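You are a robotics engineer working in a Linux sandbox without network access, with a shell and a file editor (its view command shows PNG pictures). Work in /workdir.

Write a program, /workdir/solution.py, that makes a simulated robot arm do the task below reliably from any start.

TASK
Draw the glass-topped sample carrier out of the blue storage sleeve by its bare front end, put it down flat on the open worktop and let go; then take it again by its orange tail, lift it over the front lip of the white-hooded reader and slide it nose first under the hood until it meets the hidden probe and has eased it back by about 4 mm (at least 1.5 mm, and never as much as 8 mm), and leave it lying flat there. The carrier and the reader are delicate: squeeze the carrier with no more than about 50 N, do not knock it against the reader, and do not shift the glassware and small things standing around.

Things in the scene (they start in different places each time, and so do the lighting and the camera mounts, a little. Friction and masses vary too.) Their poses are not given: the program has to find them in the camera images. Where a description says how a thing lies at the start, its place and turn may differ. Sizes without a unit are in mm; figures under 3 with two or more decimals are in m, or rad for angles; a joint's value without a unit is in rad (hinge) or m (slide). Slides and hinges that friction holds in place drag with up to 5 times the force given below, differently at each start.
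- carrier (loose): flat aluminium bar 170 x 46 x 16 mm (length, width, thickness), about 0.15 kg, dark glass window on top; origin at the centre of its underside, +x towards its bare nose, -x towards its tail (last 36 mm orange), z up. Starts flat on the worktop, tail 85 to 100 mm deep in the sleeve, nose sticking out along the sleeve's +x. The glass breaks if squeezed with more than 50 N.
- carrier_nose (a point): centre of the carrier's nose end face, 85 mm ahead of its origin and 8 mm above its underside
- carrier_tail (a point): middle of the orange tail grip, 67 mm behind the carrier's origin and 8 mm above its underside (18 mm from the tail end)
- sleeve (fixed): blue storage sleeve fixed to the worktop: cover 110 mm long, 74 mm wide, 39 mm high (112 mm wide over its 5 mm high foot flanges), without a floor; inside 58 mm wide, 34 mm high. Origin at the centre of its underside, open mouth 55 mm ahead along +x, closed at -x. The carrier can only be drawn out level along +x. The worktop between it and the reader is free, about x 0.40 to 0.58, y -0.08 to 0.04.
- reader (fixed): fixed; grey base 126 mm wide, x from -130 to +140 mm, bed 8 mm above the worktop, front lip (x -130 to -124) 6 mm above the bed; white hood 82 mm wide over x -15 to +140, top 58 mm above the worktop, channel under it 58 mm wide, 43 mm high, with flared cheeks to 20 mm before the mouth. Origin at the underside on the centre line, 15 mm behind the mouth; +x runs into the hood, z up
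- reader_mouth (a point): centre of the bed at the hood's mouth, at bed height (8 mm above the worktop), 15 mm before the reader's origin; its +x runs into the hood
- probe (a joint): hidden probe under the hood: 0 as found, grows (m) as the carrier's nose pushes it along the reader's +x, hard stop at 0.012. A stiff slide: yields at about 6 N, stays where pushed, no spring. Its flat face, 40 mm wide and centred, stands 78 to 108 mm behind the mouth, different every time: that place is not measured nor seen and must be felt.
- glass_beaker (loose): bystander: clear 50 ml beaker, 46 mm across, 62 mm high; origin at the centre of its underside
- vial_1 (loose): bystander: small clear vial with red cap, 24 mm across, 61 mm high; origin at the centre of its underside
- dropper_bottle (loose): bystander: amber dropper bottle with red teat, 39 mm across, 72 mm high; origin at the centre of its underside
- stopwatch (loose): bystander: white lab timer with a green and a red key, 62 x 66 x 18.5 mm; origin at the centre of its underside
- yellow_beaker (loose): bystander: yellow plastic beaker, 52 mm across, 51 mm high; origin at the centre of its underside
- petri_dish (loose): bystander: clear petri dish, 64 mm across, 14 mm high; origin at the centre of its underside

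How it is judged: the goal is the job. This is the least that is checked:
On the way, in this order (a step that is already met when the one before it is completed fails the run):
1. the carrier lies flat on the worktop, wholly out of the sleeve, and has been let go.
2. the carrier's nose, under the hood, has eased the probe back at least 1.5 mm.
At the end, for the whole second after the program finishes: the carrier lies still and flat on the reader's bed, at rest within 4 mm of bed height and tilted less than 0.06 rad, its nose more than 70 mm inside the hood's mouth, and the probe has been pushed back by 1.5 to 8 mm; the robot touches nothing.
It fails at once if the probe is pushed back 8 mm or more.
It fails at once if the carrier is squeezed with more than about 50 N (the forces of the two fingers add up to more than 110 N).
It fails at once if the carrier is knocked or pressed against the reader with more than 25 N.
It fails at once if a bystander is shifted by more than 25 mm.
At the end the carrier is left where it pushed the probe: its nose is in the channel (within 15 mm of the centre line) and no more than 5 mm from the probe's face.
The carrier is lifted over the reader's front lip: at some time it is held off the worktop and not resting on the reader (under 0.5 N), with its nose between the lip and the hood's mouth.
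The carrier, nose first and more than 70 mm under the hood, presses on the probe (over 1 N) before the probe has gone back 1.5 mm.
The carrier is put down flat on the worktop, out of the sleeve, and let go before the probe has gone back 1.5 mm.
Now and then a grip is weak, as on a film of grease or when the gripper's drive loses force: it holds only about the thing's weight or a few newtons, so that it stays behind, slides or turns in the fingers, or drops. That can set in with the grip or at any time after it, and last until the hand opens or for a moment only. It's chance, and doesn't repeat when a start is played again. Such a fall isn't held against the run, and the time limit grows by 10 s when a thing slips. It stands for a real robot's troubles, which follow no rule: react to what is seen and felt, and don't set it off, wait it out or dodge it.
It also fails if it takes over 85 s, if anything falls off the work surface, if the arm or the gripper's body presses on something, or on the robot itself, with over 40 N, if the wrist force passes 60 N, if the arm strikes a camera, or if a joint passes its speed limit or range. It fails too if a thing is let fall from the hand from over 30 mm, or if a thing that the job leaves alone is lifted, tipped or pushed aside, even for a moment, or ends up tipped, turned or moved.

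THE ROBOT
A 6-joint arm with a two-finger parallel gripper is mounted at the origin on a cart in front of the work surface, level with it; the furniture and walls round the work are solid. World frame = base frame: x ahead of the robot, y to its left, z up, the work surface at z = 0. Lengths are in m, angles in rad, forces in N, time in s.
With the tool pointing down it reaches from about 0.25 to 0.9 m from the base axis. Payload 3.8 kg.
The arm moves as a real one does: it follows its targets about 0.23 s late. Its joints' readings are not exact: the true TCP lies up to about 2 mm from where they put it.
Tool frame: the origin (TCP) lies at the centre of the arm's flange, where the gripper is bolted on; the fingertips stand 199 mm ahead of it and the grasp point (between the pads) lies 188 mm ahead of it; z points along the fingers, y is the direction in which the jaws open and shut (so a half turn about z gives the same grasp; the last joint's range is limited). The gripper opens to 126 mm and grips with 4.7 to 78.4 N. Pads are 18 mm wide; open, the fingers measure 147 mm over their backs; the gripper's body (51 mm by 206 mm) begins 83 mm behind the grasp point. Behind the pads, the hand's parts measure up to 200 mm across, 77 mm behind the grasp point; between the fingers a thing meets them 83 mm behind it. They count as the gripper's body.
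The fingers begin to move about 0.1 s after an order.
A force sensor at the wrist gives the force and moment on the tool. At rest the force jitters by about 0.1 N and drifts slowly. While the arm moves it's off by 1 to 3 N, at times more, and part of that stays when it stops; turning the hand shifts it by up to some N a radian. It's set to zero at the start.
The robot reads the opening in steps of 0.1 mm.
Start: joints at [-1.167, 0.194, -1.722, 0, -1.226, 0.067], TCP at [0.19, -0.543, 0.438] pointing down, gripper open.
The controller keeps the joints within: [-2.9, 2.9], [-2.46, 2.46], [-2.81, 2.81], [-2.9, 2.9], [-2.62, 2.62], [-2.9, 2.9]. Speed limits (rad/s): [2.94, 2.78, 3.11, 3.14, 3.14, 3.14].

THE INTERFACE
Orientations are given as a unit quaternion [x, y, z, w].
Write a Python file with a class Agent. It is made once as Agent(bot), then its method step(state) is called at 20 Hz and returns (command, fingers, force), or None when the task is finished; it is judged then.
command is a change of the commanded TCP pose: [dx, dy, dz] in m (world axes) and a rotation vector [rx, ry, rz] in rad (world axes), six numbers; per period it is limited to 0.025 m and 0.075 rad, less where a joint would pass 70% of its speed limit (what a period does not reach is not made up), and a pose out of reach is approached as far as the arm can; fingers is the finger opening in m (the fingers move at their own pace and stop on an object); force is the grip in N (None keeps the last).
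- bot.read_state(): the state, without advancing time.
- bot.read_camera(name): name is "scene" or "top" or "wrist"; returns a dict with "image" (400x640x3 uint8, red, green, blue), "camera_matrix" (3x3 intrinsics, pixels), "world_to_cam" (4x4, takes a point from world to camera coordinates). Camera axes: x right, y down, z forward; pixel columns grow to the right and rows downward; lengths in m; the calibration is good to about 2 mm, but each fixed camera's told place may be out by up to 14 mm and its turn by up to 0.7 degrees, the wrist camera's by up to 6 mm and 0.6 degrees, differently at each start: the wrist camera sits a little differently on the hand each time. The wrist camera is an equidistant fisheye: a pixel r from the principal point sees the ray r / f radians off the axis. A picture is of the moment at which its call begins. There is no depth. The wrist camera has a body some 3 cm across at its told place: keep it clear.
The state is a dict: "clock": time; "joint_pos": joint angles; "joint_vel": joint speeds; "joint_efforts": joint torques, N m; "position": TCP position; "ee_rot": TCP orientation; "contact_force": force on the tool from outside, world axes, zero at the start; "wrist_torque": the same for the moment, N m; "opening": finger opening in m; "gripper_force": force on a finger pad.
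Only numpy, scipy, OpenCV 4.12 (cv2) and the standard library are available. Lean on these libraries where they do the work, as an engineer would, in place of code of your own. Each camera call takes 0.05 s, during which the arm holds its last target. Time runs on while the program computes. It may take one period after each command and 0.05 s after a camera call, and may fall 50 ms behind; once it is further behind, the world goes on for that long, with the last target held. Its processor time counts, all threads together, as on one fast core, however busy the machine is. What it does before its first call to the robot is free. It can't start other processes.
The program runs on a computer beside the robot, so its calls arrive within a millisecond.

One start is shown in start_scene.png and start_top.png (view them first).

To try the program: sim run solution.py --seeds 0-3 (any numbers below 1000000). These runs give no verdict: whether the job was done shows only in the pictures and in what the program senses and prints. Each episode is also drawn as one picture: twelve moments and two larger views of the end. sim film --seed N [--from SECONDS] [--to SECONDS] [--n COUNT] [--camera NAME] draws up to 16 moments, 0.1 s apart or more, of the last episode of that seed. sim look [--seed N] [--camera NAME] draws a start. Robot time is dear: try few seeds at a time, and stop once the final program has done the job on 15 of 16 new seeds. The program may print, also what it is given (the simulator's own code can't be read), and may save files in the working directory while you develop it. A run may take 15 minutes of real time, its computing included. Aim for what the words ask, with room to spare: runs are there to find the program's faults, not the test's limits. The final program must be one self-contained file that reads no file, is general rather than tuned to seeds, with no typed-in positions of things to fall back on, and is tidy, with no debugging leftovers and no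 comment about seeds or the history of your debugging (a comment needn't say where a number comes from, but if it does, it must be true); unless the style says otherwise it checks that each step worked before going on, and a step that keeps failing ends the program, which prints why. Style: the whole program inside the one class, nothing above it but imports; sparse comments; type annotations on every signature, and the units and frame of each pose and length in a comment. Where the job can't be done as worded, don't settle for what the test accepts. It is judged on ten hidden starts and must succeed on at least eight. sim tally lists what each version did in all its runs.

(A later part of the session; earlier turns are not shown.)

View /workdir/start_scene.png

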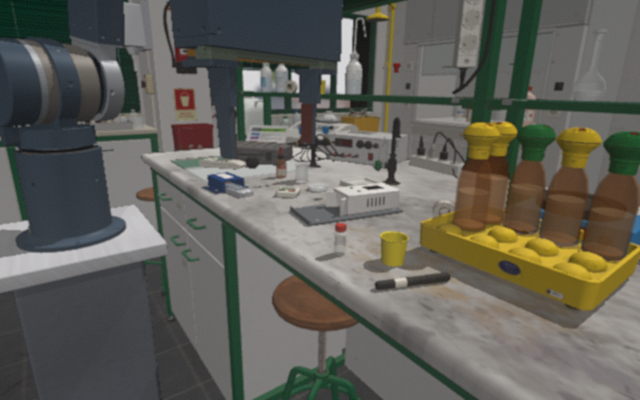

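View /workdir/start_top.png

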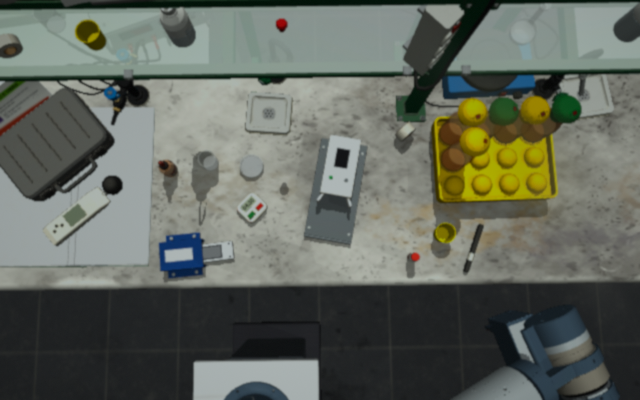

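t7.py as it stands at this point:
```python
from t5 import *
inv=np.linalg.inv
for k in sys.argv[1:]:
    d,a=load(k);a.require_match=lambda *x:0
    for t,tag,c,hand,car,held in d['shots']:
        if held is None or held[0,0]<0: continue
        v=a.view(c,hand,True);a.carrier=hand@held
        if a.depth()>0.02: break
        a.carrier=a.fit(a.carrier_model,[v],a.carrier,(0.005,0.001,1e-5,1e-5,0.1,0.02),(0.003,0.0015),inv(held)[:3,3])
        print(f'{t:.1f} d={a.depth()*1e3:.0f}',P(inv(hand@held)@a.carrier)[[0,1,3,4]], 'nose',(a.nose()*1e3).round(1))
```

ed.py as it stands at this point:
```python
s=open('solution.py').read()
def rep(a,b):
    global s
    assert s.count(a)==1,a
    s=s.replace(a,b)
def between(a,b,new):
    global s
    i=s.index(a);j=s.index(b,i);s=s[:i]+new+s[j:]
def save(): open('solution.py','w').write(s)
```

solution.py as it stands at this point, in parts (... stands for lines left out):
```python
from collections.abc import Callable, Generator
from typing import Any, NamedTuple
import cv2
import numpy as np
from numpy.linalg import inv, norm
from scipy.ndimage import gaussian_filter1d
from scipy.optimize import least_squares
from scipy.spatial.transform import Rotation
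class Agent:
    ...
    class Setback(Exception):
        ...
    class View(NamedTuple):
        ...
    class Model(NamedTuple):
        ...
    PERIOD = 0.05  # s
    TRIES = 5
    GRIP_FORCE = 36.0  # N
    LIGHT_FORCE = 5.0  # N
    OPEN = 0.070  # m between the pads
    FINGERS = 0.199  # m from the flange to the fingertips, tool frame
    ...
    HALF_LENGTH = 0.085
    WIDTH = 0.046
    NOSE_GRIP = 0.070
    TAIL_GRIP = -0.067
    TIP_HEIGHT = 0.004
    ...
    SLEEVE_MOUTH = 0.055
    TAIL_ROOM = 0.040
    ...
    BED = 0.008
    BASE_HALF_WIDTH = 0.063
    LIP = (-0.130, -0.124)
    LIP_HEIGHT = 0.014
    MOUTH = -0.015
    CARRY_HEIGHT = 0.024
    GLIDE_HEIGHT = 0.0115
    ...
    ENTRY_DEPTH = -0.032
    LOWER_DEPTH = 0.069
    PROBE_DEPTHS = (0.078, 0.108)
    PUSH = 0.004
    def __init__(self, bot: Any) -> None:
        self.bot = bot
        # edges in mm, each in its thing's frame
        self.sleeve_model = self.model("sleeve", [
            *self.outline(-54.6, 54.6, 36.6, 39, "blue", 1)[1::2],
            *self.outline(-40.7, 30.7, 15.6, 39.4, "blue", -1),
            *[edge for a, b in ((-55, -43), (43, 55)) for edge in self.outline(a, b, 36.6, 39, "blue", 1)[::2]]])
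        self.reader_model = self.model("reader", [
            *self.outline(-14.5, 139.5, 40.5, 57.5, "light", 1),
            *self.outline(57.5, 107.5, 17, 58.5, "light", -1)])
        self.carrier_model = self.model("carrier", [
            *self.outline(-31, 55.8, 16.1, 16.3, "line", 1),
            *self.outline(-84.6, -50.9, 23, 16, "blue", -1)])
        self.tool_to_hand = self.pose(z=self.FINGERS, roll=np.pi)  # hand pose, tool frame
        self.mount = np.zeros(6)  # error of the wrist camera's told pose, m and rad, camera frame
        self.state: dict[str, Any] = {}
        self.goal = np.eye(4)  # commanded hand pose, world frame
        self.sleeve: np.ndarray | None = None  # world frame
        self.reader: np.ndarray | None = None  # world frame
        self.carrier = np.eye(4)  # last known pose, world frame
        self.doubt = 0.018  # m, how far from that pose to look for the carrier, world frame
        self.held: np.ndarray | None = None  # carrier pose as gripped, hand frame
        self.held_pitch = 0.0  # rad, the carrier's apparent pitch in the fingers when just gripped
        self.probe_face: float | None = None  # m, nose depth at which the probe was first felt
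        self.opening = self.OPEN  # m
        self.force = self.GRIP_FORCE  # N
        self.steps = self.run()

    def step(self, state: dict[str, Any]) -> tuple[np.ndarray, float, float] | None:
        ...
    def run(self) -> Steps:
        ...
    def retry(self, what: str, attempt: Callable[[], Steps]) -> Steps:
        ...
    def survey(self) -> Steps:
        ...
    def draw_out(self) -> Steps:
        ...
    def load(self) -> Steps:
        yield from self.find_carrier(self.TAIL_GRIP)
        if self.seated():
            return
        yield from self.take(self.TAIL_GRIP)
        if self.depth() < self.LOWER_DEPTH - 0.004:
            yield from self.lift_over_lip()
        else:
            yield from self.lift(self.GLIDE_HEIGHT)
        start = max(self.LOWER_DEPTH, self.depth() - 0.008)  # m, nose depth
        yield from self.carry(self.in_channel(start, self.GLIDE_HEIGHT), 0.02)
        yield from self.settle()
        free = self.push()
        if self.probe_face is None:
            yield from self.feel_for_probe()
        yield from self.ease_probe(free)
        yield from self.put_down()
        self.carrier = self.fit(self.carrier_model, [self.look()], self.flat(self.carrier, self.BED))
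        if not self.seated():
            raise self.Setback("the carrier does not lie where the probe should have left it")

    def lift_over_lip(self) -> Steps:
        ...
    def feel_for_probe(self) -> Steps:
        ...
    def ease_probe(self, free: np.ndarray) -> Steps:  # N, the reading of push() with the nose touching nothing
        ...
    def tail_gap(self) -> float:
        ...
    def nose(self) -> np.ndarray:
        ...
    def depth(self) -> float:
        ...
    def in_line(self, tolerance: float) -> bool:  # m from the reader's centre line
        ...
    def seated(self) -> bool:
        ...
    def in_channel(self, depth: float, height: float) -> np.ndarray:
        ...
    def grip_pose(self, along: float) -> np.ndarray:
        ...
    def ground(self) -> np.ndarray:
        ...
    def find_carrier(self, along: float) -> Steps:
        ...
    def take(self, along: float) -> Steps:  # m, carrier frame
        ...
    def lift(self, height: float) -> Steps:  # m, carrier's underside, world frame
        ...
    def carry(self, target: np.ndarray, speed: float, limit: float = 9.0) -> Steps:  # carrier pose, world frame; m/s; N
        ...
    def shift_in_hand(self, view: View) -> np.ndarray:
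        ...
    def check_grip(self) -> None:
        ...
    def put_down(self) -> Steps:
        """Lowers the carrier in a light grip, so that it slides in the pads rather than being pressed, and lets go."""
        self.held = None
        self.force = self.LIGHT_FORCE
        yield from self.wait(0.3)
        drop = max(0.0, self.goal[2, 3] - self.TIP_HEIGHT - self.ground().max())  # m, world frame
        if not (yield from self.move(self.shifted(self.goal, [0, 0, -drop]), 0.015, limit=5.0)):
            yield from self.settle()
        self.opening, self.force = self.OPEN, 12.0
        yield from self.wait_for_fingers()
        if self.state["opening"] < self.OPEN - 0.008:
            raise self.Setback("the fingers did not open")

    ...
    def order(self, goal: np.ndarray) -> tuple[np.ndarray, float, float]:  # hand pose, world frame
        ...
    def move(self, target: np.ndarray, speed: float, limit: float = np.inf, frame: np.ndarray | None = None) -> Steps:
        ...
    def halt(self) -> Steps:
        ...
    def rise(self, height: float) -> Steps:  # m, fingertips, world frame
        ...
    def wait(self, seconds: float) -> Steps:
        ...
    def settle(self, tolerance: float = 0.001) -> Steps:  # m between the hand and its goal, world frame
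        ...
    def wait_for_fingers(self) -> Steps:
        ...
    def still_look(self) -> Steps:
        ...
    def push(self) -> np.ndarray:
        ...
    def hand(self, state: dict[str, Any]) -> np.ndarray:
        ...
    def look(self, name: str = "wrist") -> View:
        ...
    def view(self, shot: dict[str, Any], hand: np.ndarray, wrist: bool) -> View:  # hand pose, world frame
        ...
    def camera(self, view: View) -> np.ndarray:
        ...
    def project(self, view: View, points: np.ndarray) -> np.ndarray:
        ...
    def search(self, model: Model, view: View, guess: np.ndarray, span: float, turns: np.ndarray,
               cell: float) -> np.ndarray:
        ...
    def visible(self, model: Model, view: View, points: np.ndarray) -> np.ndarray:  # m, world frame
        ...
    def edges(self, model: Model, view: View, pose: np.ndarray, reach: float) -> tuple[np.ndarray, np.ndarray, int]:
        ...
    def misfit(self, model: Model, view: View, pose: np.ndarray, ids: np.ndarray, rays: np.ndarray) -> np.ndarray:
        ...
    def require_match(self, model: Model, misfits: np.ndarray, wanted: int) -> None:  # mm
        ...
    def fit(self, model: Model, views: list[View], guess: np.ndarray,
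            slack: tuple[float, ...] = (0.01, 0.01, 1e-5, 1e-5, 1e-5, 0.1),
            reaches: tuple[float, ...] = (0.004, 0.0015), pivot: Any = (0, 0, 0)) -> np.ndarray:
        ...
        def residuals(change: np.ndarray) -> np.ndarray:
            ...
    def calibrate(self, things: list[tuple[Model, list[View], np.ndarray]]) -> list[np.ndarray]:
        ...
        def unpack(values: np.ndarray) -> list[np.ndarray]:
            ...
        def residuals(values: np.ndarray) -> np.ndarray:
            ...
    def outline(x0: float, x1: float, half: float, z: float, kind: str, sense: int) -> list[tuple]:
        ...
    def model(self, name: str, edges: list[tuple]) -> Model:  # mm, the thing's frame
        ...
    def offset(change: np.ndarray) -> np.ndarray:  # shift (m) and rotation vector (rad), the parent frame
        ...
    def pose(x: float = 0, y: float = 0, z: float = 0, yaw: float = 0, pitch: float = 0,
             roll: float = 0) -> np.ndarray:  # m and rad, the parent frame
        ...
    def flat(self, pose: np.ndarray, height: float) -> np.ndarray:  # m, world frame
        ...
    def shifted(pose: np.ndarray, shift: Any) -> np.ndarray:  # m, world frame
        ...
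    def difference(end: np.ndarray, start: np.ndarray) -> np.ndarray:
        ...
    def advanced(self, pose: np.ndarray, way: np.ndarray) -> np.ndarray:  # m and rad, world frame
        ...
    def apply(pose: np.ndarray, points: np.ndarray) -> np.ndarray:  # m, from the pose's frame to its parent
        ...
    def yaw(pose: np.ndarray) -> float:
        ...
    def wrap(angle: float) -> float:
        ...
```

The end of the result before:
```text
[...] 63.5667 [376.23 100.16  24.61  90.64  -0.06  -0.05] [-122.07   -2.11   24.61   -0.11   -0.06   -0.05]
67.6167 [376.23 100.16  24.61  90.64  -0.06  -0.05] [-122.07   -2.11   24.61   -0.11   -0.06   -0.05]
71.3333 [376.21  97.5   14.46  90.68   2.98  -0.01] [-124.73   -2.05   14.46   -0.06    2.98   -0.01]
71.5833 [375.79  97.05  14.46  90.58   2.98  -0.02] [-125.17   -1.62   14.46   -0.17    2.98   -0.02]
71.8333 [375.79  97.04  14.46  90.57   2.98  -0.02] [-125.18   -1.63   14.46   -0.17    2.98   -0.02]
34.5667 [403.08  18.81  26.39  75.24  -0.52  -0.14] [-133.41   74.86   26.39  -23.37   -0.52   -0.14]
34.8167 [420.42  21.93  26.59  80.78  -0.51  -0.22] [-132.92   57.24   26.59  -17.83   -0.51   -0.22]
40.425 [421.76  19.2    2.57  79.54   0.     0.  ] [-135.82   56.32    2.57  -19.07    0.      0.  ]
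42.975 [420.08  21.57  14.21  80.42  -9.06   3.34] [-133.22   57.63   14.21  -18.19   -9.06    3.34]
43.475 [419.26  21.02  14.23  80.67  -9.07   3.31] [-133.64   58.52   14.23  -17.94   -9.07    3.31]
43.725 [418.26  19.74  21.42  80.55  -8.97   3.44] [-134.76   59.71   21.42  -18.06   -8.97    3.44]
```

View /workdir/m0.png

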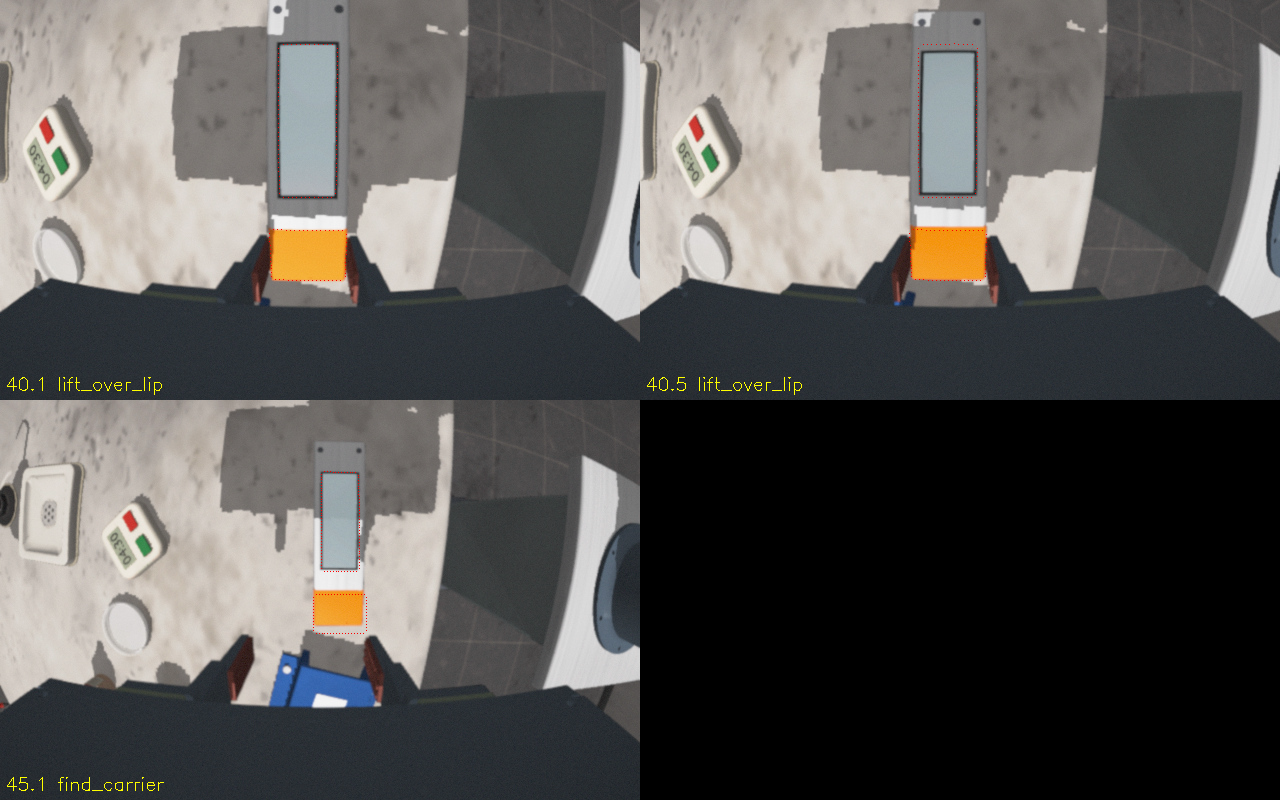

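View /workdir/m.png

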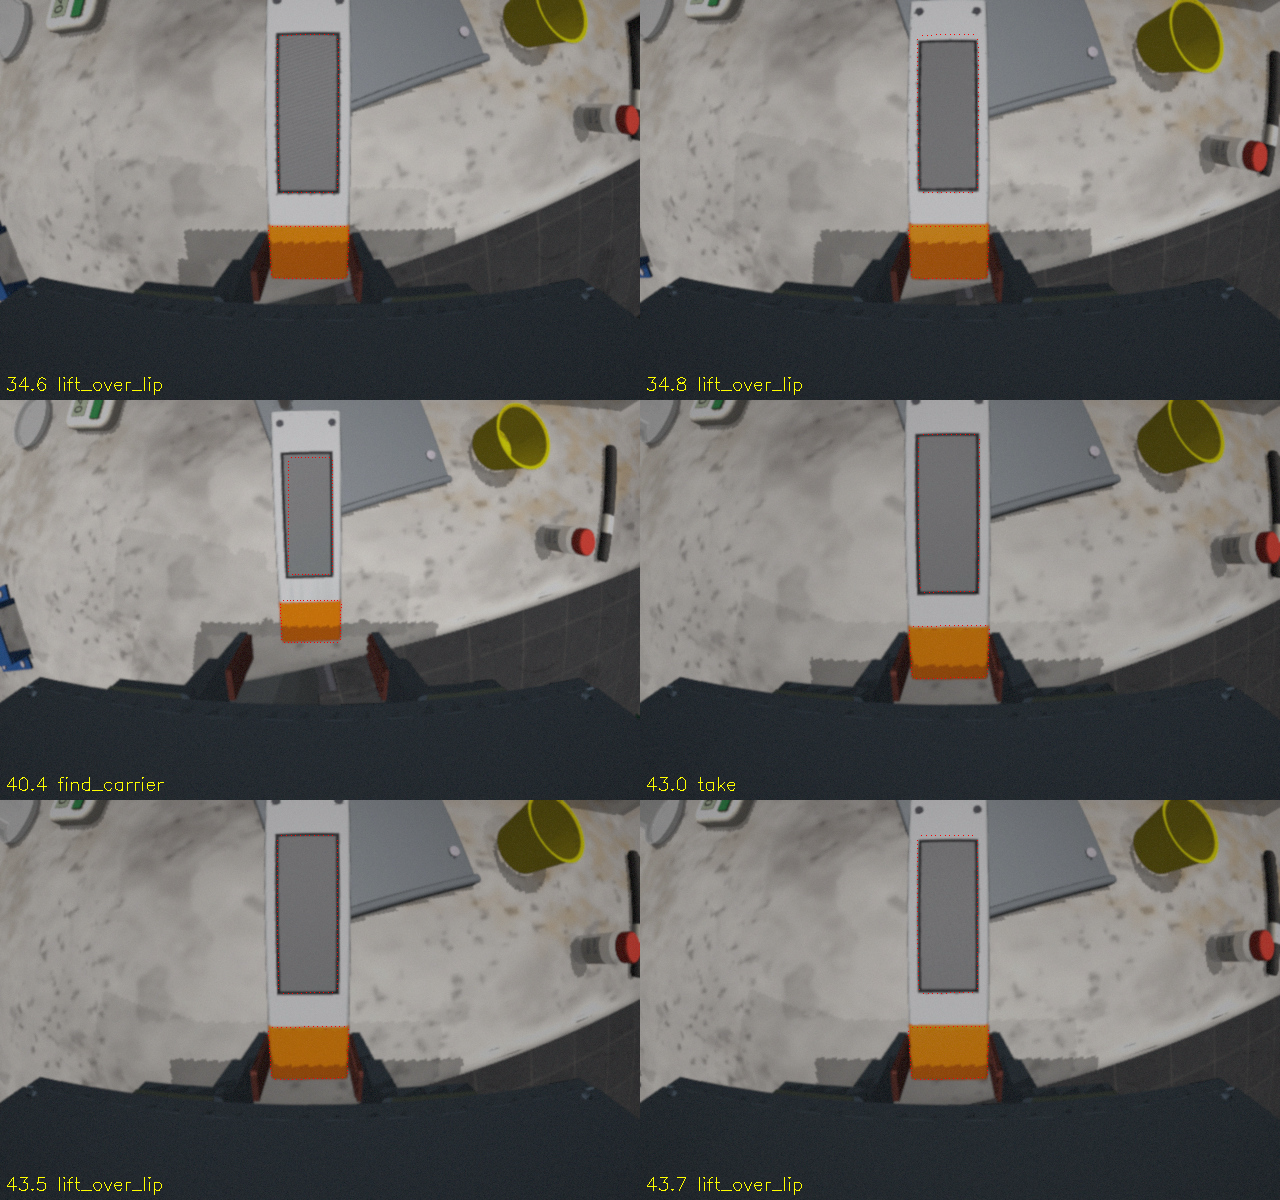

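```bash
cd /workdir; python3 t7.py 65051 | awk '$1>48 && $1<60'; python3 - <<'E'
from ed import *
rep("        self.opening, self.force = self.OPEN, 12.0\n","        self.opening = self.OPEN\n")
rep("        start = max(self.LOWER_DEPTH, self.depth() - 0.008)  # m, nose depth\n","""        run_up = 0.008 if self.probe_face is None else 0.002  # m along the reader's x
        start = max(self.LOWER_DEPTH, self.depth() - run_up)  # m, nose depth
""")
save()
E
cat solution.py | sed -n 1,330p
```

```text
49.2 d=-147 [ 0.36 -0.06 -0.06 -1.29] nose [-161.8  118.8    3.4]
49.5 d=-147 [ 0.35 -0.03 -0.06 -1.28] nose [-161.8  118.8    3.4]
49.7 d=-149 [-0.21 -0.09 -0.09  1.41] nose [-163.9  118.5    3.4]
57.7 d=-148 [ 0.37 -0.05 -0.06 -1.22] nose [-163.4  118.7    3.2]
57.9 d=-148 [ 0.37 -0.06 -0.05 -1.22] nose [-163.4  118.7    3.2]
58.2 d=-150 [ 0.3  -0.07 -0.03 -0.68] nose [-165.2  118.     8.8]
58.4 d=-151 [ 0.3  -0.07 -0.02 -0.67] nose [-166.2  117.5   16.8]
58.8 d=-149 [ 0.29 -0.06 -0.05 -0.67] nose [-163.7  118.6   25.2]
58.9 d=-149 [ 0.28 -0.04 -0.05 -0.66] nose [-163.8  118.6   25.3]
59.1 d=-149 [ 0.3  -0.05 -0.06 -0.66] nose [-163.7  118.6   25.5]
59.4 d=-139 [ 0.29 -0.04 -0.05 -0.66] nose [-154.2  117.3   26.9]
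59.6 d=-122 [ 0.34 -0.03 -0.06 -0.71] nose [-136.5  105.1   28.5]
59.9 d=-105 [ 0.27 -0.03 -0.06 -0.56] nose [-119.9   91.6   28.2]
from collections.abc import Callable, Generator
from typing import Any, NamedTuple

import cv2
import numpy as np
from numpy.linalg import inv, norm
from scipy.ndimage import gaussian_filter1d
from scipy.optimize import least_squares
from scipy.spatial.transform import Rotation


class Agent:
    """Draws the carrier out of its sleeve, regrips it by the tail and eases it against the reader's probe.

    Lengths are in m, angles in rad and forces in N unless a comment says otherwise. A pose is a 4x4 matrix.
    The world, sleeve, reader and carrier frames are those of the task. The hand frame has its origin between
    the fingertips, x along the tool's x (the wrist camera's side) and z up along the fingers.
    """

    class Setback(Exception):
        """A step did not work."""

    class View(NamedTuple):
        layers: dict[str, np.ndarray]
        matrix: np.ndarray  # intrinsics, px
        camera: np.ndarray  # told camera pose, world frame
        hand: np.ndarray  # hand pose, world frame
        wrist: bool

    class Model(NamedTuple):
        name: str
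        points: np.ndarray  # samples along the edges, m, the thing's frame
        normals: np.ndarray  # unit vectors across the edges, the thing's frame
        kinds: np.ndarray  # "light" or "blue": rises along the normal; "line": a thin dark line

    Steps = Generator[tuple[np.ndarray, float, float], None, Any]

    PERIOD = 0.05  # s
    TRIES = 5
    GRIP_FORCE = 36.0  # N
    LIGHT_FORCE = 5.0  # N
    OPEN = 0.070  # m between the pads
    FINGERS = 0.199  # m from the flange to the fingertips, tool frame

    # m, carrier frame
    HALF_LENGTH = 0.085
    WIDTH = 0.046
    NOSE_GRIP = 0.070
    TAIL_GRIP = -0.067
    TIP_HEIGHT = 0.004

    # m, sleeve frame
    SLEEVE_MOUTH = 0.055
    TAIL_ROOM = 0.040

    # m, reader frame
    BED = 0.008
    BASE_HALF_WIDTH = 0.063
    LIP = (-0.130, -0.124)
    LIP_HEIGHT = 0.014
    MOUTH = -0.015
    CARRY_HEIGHT = 0.024
    GLIDE_HEIGHT = 0.0115

    # m, the nose's depth past the reader's mouth along the reader's x
    ENTRY_DEPTH = -0.032
    LOWER_DEPTH = 0.069
    PROBE_DEPTHS = (0.078, 0.108)
    PUSH = 0.004

    def __init__(self, bot: Any) -> None:
        self.bot = bot
        # edges in mm, each in its thing's frame
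        self.sleeve_model = self.model("sleeve", [
            *self.outline(-54.6, 54.6, 36.6, 39, "blue", 1)[1::2],
            *self.outline(-40.7, 30.7, 15.6, 39.4, "blue", -1),
            *[edge for a, b in ((-55, -43), (43, 55)) for edge in self.outline(a, b, 36.6, 39, "blue", 1)[::2]]])
        self.reader_model = self.model("reader", [
            *self.outline(-14.5, 139.5, 40.5, 57.5, "light", 1),
            *self.outline(57.5, 107.5, 17, 58.5, "light", -1)])
        self.carrier_model = self.model("carrier", [
            *self.outline(-31, 55.8, 16.1, 16.3, "line", 1),
            *self.outline(-84.6, -50.9, 23, 16, "blue", -1)])
        self.tool_to_hand = self.pose(z=self.FINGERS, roll=np.pi)  # hand pose, tool frame
        self.mount = np.zeros(6)  # error of the wrist camera's told pose, m and rad, camera frame
        self.state: dict[str, Any] = {}
        self.goal = np.eye(4)  # commanded hand pose, world frame
        self.sleeve: np.ndarray | None = None  # world frame
        self.reader: np.ndarray | None = None  # world frame
        self.carrier = np.eye(4)  # last known pose, world frame
        self.doubt = 0.018  # m, how far from that pose to look for the carrier, world frame
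        self.held: np.ndarray | None = None  # carrier pose as gripped, hand frame
        self.held_pitch = 0.0  # rad, the carrier's apparent pitch in the fingers when just gripped
        self.probe_face: float | None = None  # m, nose depth at which the probe was first felt
        self.opening = self.OPEN  # m
        self.force = self.GRIP_FORCE  # N
        self.steps = self.run()

    def step(self, state: dict[str, Any]) -> tuple[np.ndarray, float, float] | None:
        self.state = state
        try:
            return next(self.steps, None)
        except self.Setback as reason:
            print(f"Giving up: {reason}")
            return None

    # The job

    def run(self) -> Steps:
        yield from self.wait(0.3)
        self.goal = self.hand(self.state)
        yield from self.retry("find the sleeve and the reader", self.survey)
        yield from self.retry("draw the carrier out", self.draw_out)
        yield from self.retry("load the reader", self.load)
        print(f"Probe felt {self.probe_face * 1e3:.1f} mm in, eased back {(self.depth() - self.probe_face) * 1e3:.1f} mm")
        yield from self.rise(0.10)
        yield from self.wait(0.4)

    def retry(self, what: str, attempt: Callable[[], Steps]) -> Steps:
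        for _ in range(self.TRIES):
            try:
                return (yield from attempt())
            except self.Setback as reason:
                print(f"{self.state['clock']:.1f} s: failed to {what}: {reason}")
                self.doubt = 0.06
                yield from self.halt()
                if self.opening < self.OPEN:
                    yield from self.put_down()
        yield from self.rise(0.10)
        raise self.Setback(f"could not {what} in {self.TRIES} tries")

    def survey(self) -> Steps:
        """Finds the fixed things roughly from above, then fits them and the wrist camera's mount together."""
        top = self.look("top")
        bench = self.pose(x=0.575)  # middle of the arm's reach, world frame
        circle = np.arange(-np.pi, np.pi, 0.08)
        reader = self.search(self.reader_model, top, bench, 0.45, circle, 0.003)
        sleeve = self.search(self.sleeve_model, top, bench, 0.45, circle[circle < 0], 0.003)

        near = np.arange(-0.12, 0.13, 0.03)
        reader_views, sleeve_views = [], []
        # hand poses to look from, m, in the frame of the thing looked at
        yield from self.move(reader @ self.pose(x=-0.05, z=0.16), 0.35)
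        reader_views.append((yield from self.still_look()))
        reader = self.search(self.reader_model, reader_views[0], reader, 0.05, near, 0.0015)
        yield from self.move(reader @ self.pose(x=-0.085, z=0.115), 0.2)
        reader_views.append((yield from self.still_look()))

        yield from self.move(self.pose(*sleeve[:2, 3], 0.13, self.yaw(reader)) @ self.pose(x=-0.03), 0.35)
        sleeve_views.append((yield from self.still_look()))
        sleeve = self.search(self.sleeve_model, sleeve_views[0], sleeve, 0.05, np.r_[near, near + np.pi], 0.0015)
        for x, z in ((0.06, 0.14), (0.09, 0.08)):
            yield from self.move(sleeve @ self.pose(x=x, z=z, yaw=np.pi), 0.2)
            sleeve_views.append((yield from self.still_look()))

        self.reader, self.sleeve = self.calibrate(
            [(self.reader_model, reader_views, reader), (self.sleeve_model, sleeve_views, sleeve)])
        self.carrier = self.sleeve @ self.pose(x=self.SLEEVE_MOUTH - 0.0925 + self.HALF_LENGTH)

    def draw_out(self) -> Steps:
        yield from self.find_carrier(self.NOSE_GRIP)
        if self.tail_gap() > 0.75 * self.TAIL_ROOM:
            return
        yield from self.take(self.NOSE_GRIP)
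        lift = 0.006  # m above the worktop
        yield from self.lift(lift)
        if self.tail_gap() < 0.012:
            clear = self.SLEEVE_MOUTH + 0.012 + self.HALF_LENGTH  # m, sleeve frame
            yield from self.carry(self.sleeve @ self.pose(x=clear, z=lift), 0.06)

        mouth = (self.sleeve @ self.pose(x=self.SLEEVE_MOUTH))[:2, 3]  # m, world frame
        across = (self.reader @ self.pose(x=self.LIP[0]))[:2, 3] - mouth  # m, world frame
        lane = self.pose(*mouth, lift, np.arctan2(across[1], across[0]))  # world frame
        yield from self.carry(lane @ self.pose(x=self.TAIL_ROOM + self.HALF_LENGTH), 0.06)
        yield from self.put_down()
        self.carrier = self.fit(self.carrier_model, [self.look()], self.flat(self.carrier, 0.0))
        if self.tail_gap() < 0.75 * self.TAIL_ROOM:
            raise self.Setback("the carrier is not clear of the sleeve")

    def load(self) -> Steps:
        yield from self.find_carrier(self.TAIL_GRIP)
        if self.seated():
            return
        yield from self.take(self.TAIL_GRIP)
        if self.depth() < self.LOWER_DEPTH - 0.004:
            yield from self.lift_over_lip()
        else:
            yield from self.lift(self.GLIDE_HEIGHT)
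        run_up = 0.008 if self.probe_face is None else 0.002  # m along the reader's x
        start = max(self.LOWER_DEPTH, self.depth() - run_up)  # m, nose depth
        yield from self.carry(self.in_channel(start, self.GLIDE_HEIGHT), 0.02)
        yield from self.settle()
        free = self.push()
        if self.probe_face is None:
            yield from self.feel_for_probe()
        yield from self.ease_probe(free)
        yield from self.put_down()
        self.carrier = self.fit(self.carrier_model, [self.look()], self.flat(self.carrier, self.BED))
        if not self.seated():
            raise self.Setback("the carrier does not lie where the probe should have left it")

    def lift_over_lip(self) -> Steps:
        between_cheeks = self.depth() > -0.015 and self.in_line(0.015)
        entry = self.in_channel(self.depth() if between_cheeks else self.ENTRY_DEPTH, self.CARRY_HEIGHT)
        yield from self.lift(self.CARRY_HEIGHT)
        away = inv(entry) @ self.carrier  # frame of the entry pose
        if abs(away[1, 3]) > 0.02:
            # come level with the entry pose first, so that the nose swings in short of the cheeks
            yield from self.carry(entry @ self.pose(x=-0.003, y=away[1, 3] / 2, yaw=self.yaw(away) / 2), 0.10)
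        yield from self.carry(entry, 0.09)
        yield from self.settle()
        yield from self.carry(self.in_channel(self.LOWER_DEPTH, self.CARRY_HEIGHT), 0.04)
        yield from self.settle()

    def feel_for_probe(self) -> Steps:
        stride = 0.008 * self.PERIOD * self.reader[:3, 0]  # m per period, world frame
        pushes = [self.push()]
        while self.probe_face is None:
            yield self.order(self.shifted(self.goal, stride))
            pushes.append(self.push())
            felt = min(pushes[-1] - np.median(pushes[-20:], axis=0)) > 3.0
            if felt or len(pushes) % 4 == 0:
                try:
                    self.check_grip()
                finally:
                    if felt and self.depth() > self.PROBE_DEPTHS[0] - 0.004:
                        self.probe_face = self.depth()
            if felt and self.probe_face is None:
                raise self.Setback("the carrier caught on something short of the probe")
            if self.depth() > self.PROBE_DEPTHS[1] + 0.004:
                raise self.Setback("no probe was felt")

    def ease_probe(self, free: np.ndarray) -> Steps:  # N, the reading of push() with the nose touching nothing
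        """Pushes until the carrier itself has gone far enough; the arm gives by several mm before the probe does."""
        axis = self.reader[:3, 0]
        coast = 0.0005  # m that the carrier runs on after the order to stop
        level = self.goal  # hand pose, world frame
        for _ in range(80):
            self.check_grip()
            if self.depth() > self.probe_face + self.PUSH - coast:
                gone = (self.hand(self.state) - level)[:3, 3] @ axis  # m along the reader's x
                yield self.order(self.shifted(level, gone * axis))
                yield from self.settle()
                return
            if max(self.push() - free) > 40.0:
                break
            sag = inv(self.hand(self.state)) @ level  # hand frame
            pitch = Rotation.from_matrix(sag[:3, :3]).as_rotvec()[1]
            yield self.order(self.shifted(self.goal @ self.pose(z=0.12 * sag[2, 3], pitch=0.12 * pitch), 0.0004 * axis))
        raise self.Setback("the probe does not yield")

    def tail_gap(self) -> float:
        """How far the tail end lies outside the sleeve's mouth, m, sleeve frame."""
        return (inv(self.sleeve) @ self.carrier @ self.pose(x=-self.HALF_LENGTH))[0, 3] - self.SLEEVE_MOUTH

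    def nose(self) -> np.ndarray:
        """The underside of the carrier's nose, m, reader frame."""
        return (inv(self.reader) @ self.carrier @ self.pose(x=self.HALF_LENGTH))[:3, 3]

    def depth(self) -> float:
        """How far the nose is past the reader's mouth, m, reader frame."""
        return self.nose()[0] - self.MOUTH

    def in_line(self, tolerance: float) -> bool:  # m from the reader's centre line
        return abs(self.nose()[1]) < tolerance

    def seated(self) -> bool:
        return self.probe_face is not None and self.in_line(0.008) and self.depth() - self.probe_face > 0.0025

    def in_channel(self, depth: float, height: float) -> np.ndarray:
        """World pose of the carrier with this nose depth and underside height, both m, reader frame."""
        return self.reader @ self.pose(x=self.MOUTH + depth - self.HALF_LENGTH, z=height)

    # Handling

    def grip_pose(self, along: float) -> np.ndarray:
        """World pose of the hand for a grip at x = along (m, carrier frame), camera towards the window."""
        yaw, pitch, _ = Rotation.from_matrix(self.carrier[:3, :3]).as_euler("ZYX")
        unrolled = self.pose(*self.carrier[:3, 3], yaw, pitch)
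        return unrolled @ self.pose(x=along, z=self.TIP_HEIGHT, yaw=np.pi * (along > 0))

    def ground(self) -> np.ndarray:
        """Heights of the surfaces under the carrier's outline, m, world frame."""
        xs, ys = np.meshgrid(np.linspace(-self.HALF_LENGTH, self.HALF_LENGTH, 60), (-self.WIDTH / 2, self.WIDTH / 2))
        x, y, _ = self.apply(inv(self.reader) @ self.carrier, np.stack([xs, ys, 0 * xs], -1)).T
        over_base = (x > self.LIP[0]) & (abs(y) < self.BASE_HALF_WIDTH)
        return over_base * np.where(x < self.LIP[1], self.LIP_HEIGHT, self.BED)

    def find_carrier(self, along: float) -> Steps:
        """Looks from two places and ends above the grip at x = along (m, carrier frame)."""
        yield from self.rise(0.07)
        yield from self.move(self.flat(self.grip_pose(along), 0.11) @ self.pose(y=0.025), 0.2)
        views = [(yield from self.still_look())]
        guess = self.flat(self.carrier, self.ground().mean())
        turns = np.arange(-0.4, 0.41, 0.025)
        self.carrier = self.search(self.carrier_model, views[0], guess, self.doubt, turns, 0.001)
        yield from self.move(self.flat(self.grip_pose(along), 0.065), 0.15)
        views.append((yield from self.still_look()))
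        if self.ground().any():
            slack = (0.01, 0.01, 0.01, 0.05, 0.1, 0.1)
            self.carrier = self.fit(self.carrier_model, views, self.carrier, slack, (0.005, 0.003, 0.0015))
        if np.ptp(self.ground()) == 0:
            self.carrier = self.fit(self.carrier_model, views, self.flat(self.carrier, self.ground().max()))

    def take(self, along: float) -> Steps:  # m, carrier frame
        grip = self.grip_pose(along)
        yield from self.move(self.shifted(grip, [0, 0, 0.022]), 0.10)
        if (yield from self.move(grip, 0.04, limit=8.0)):
            yield from self.move(self.shifted(self.goal, [0, 0, 0.003]), 0.02)
        yield from self.settle()
        self.opening, self.force = self.WIDTH - 0.012, 12.0
        yield from self.wait_for_fingers()
        self.force = self.GRIP_FORCE
        yield from self.wait(0.2)
        view = self.look()
        if abs(self.state["opening"] - self.WIDTH) > 0.004:
            raise self.Setback("the fingers did not close on the carrier")
        self.carrier = self.fit(self.carrier_model, [view], self.carrier)
        self.held = inv(view.hand) @ self.carrier
        self.held_pitch = self.shift_in_hand(view)[4]

    def lift(self, height: float) -> Steps:  # m, carrier's underside, world frame
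        """Lifts straight up: the joints stick, and with any sideways motion the first to give would press down."""
        rise = height - self.apply(self.carrier, np.array([self.TAIL_GRIP, 0, 0]))[2]  # m, world frame
        yield from self.carry(self.shifted(self.goal @ self.held, [0, 0, max(rise, 0.002)]), 0.04, limit=20.0)
        yield from self.settle(0.0015)

    def carry(self, target: np.ndarray, speed: float, limit: float = 9.0) -> Steps:  # carrier pose, world frame; m/s; N
        if (yield from self.move(target, speed, limit, self.held)):
            raise self.Setback("the carrier met something")
```

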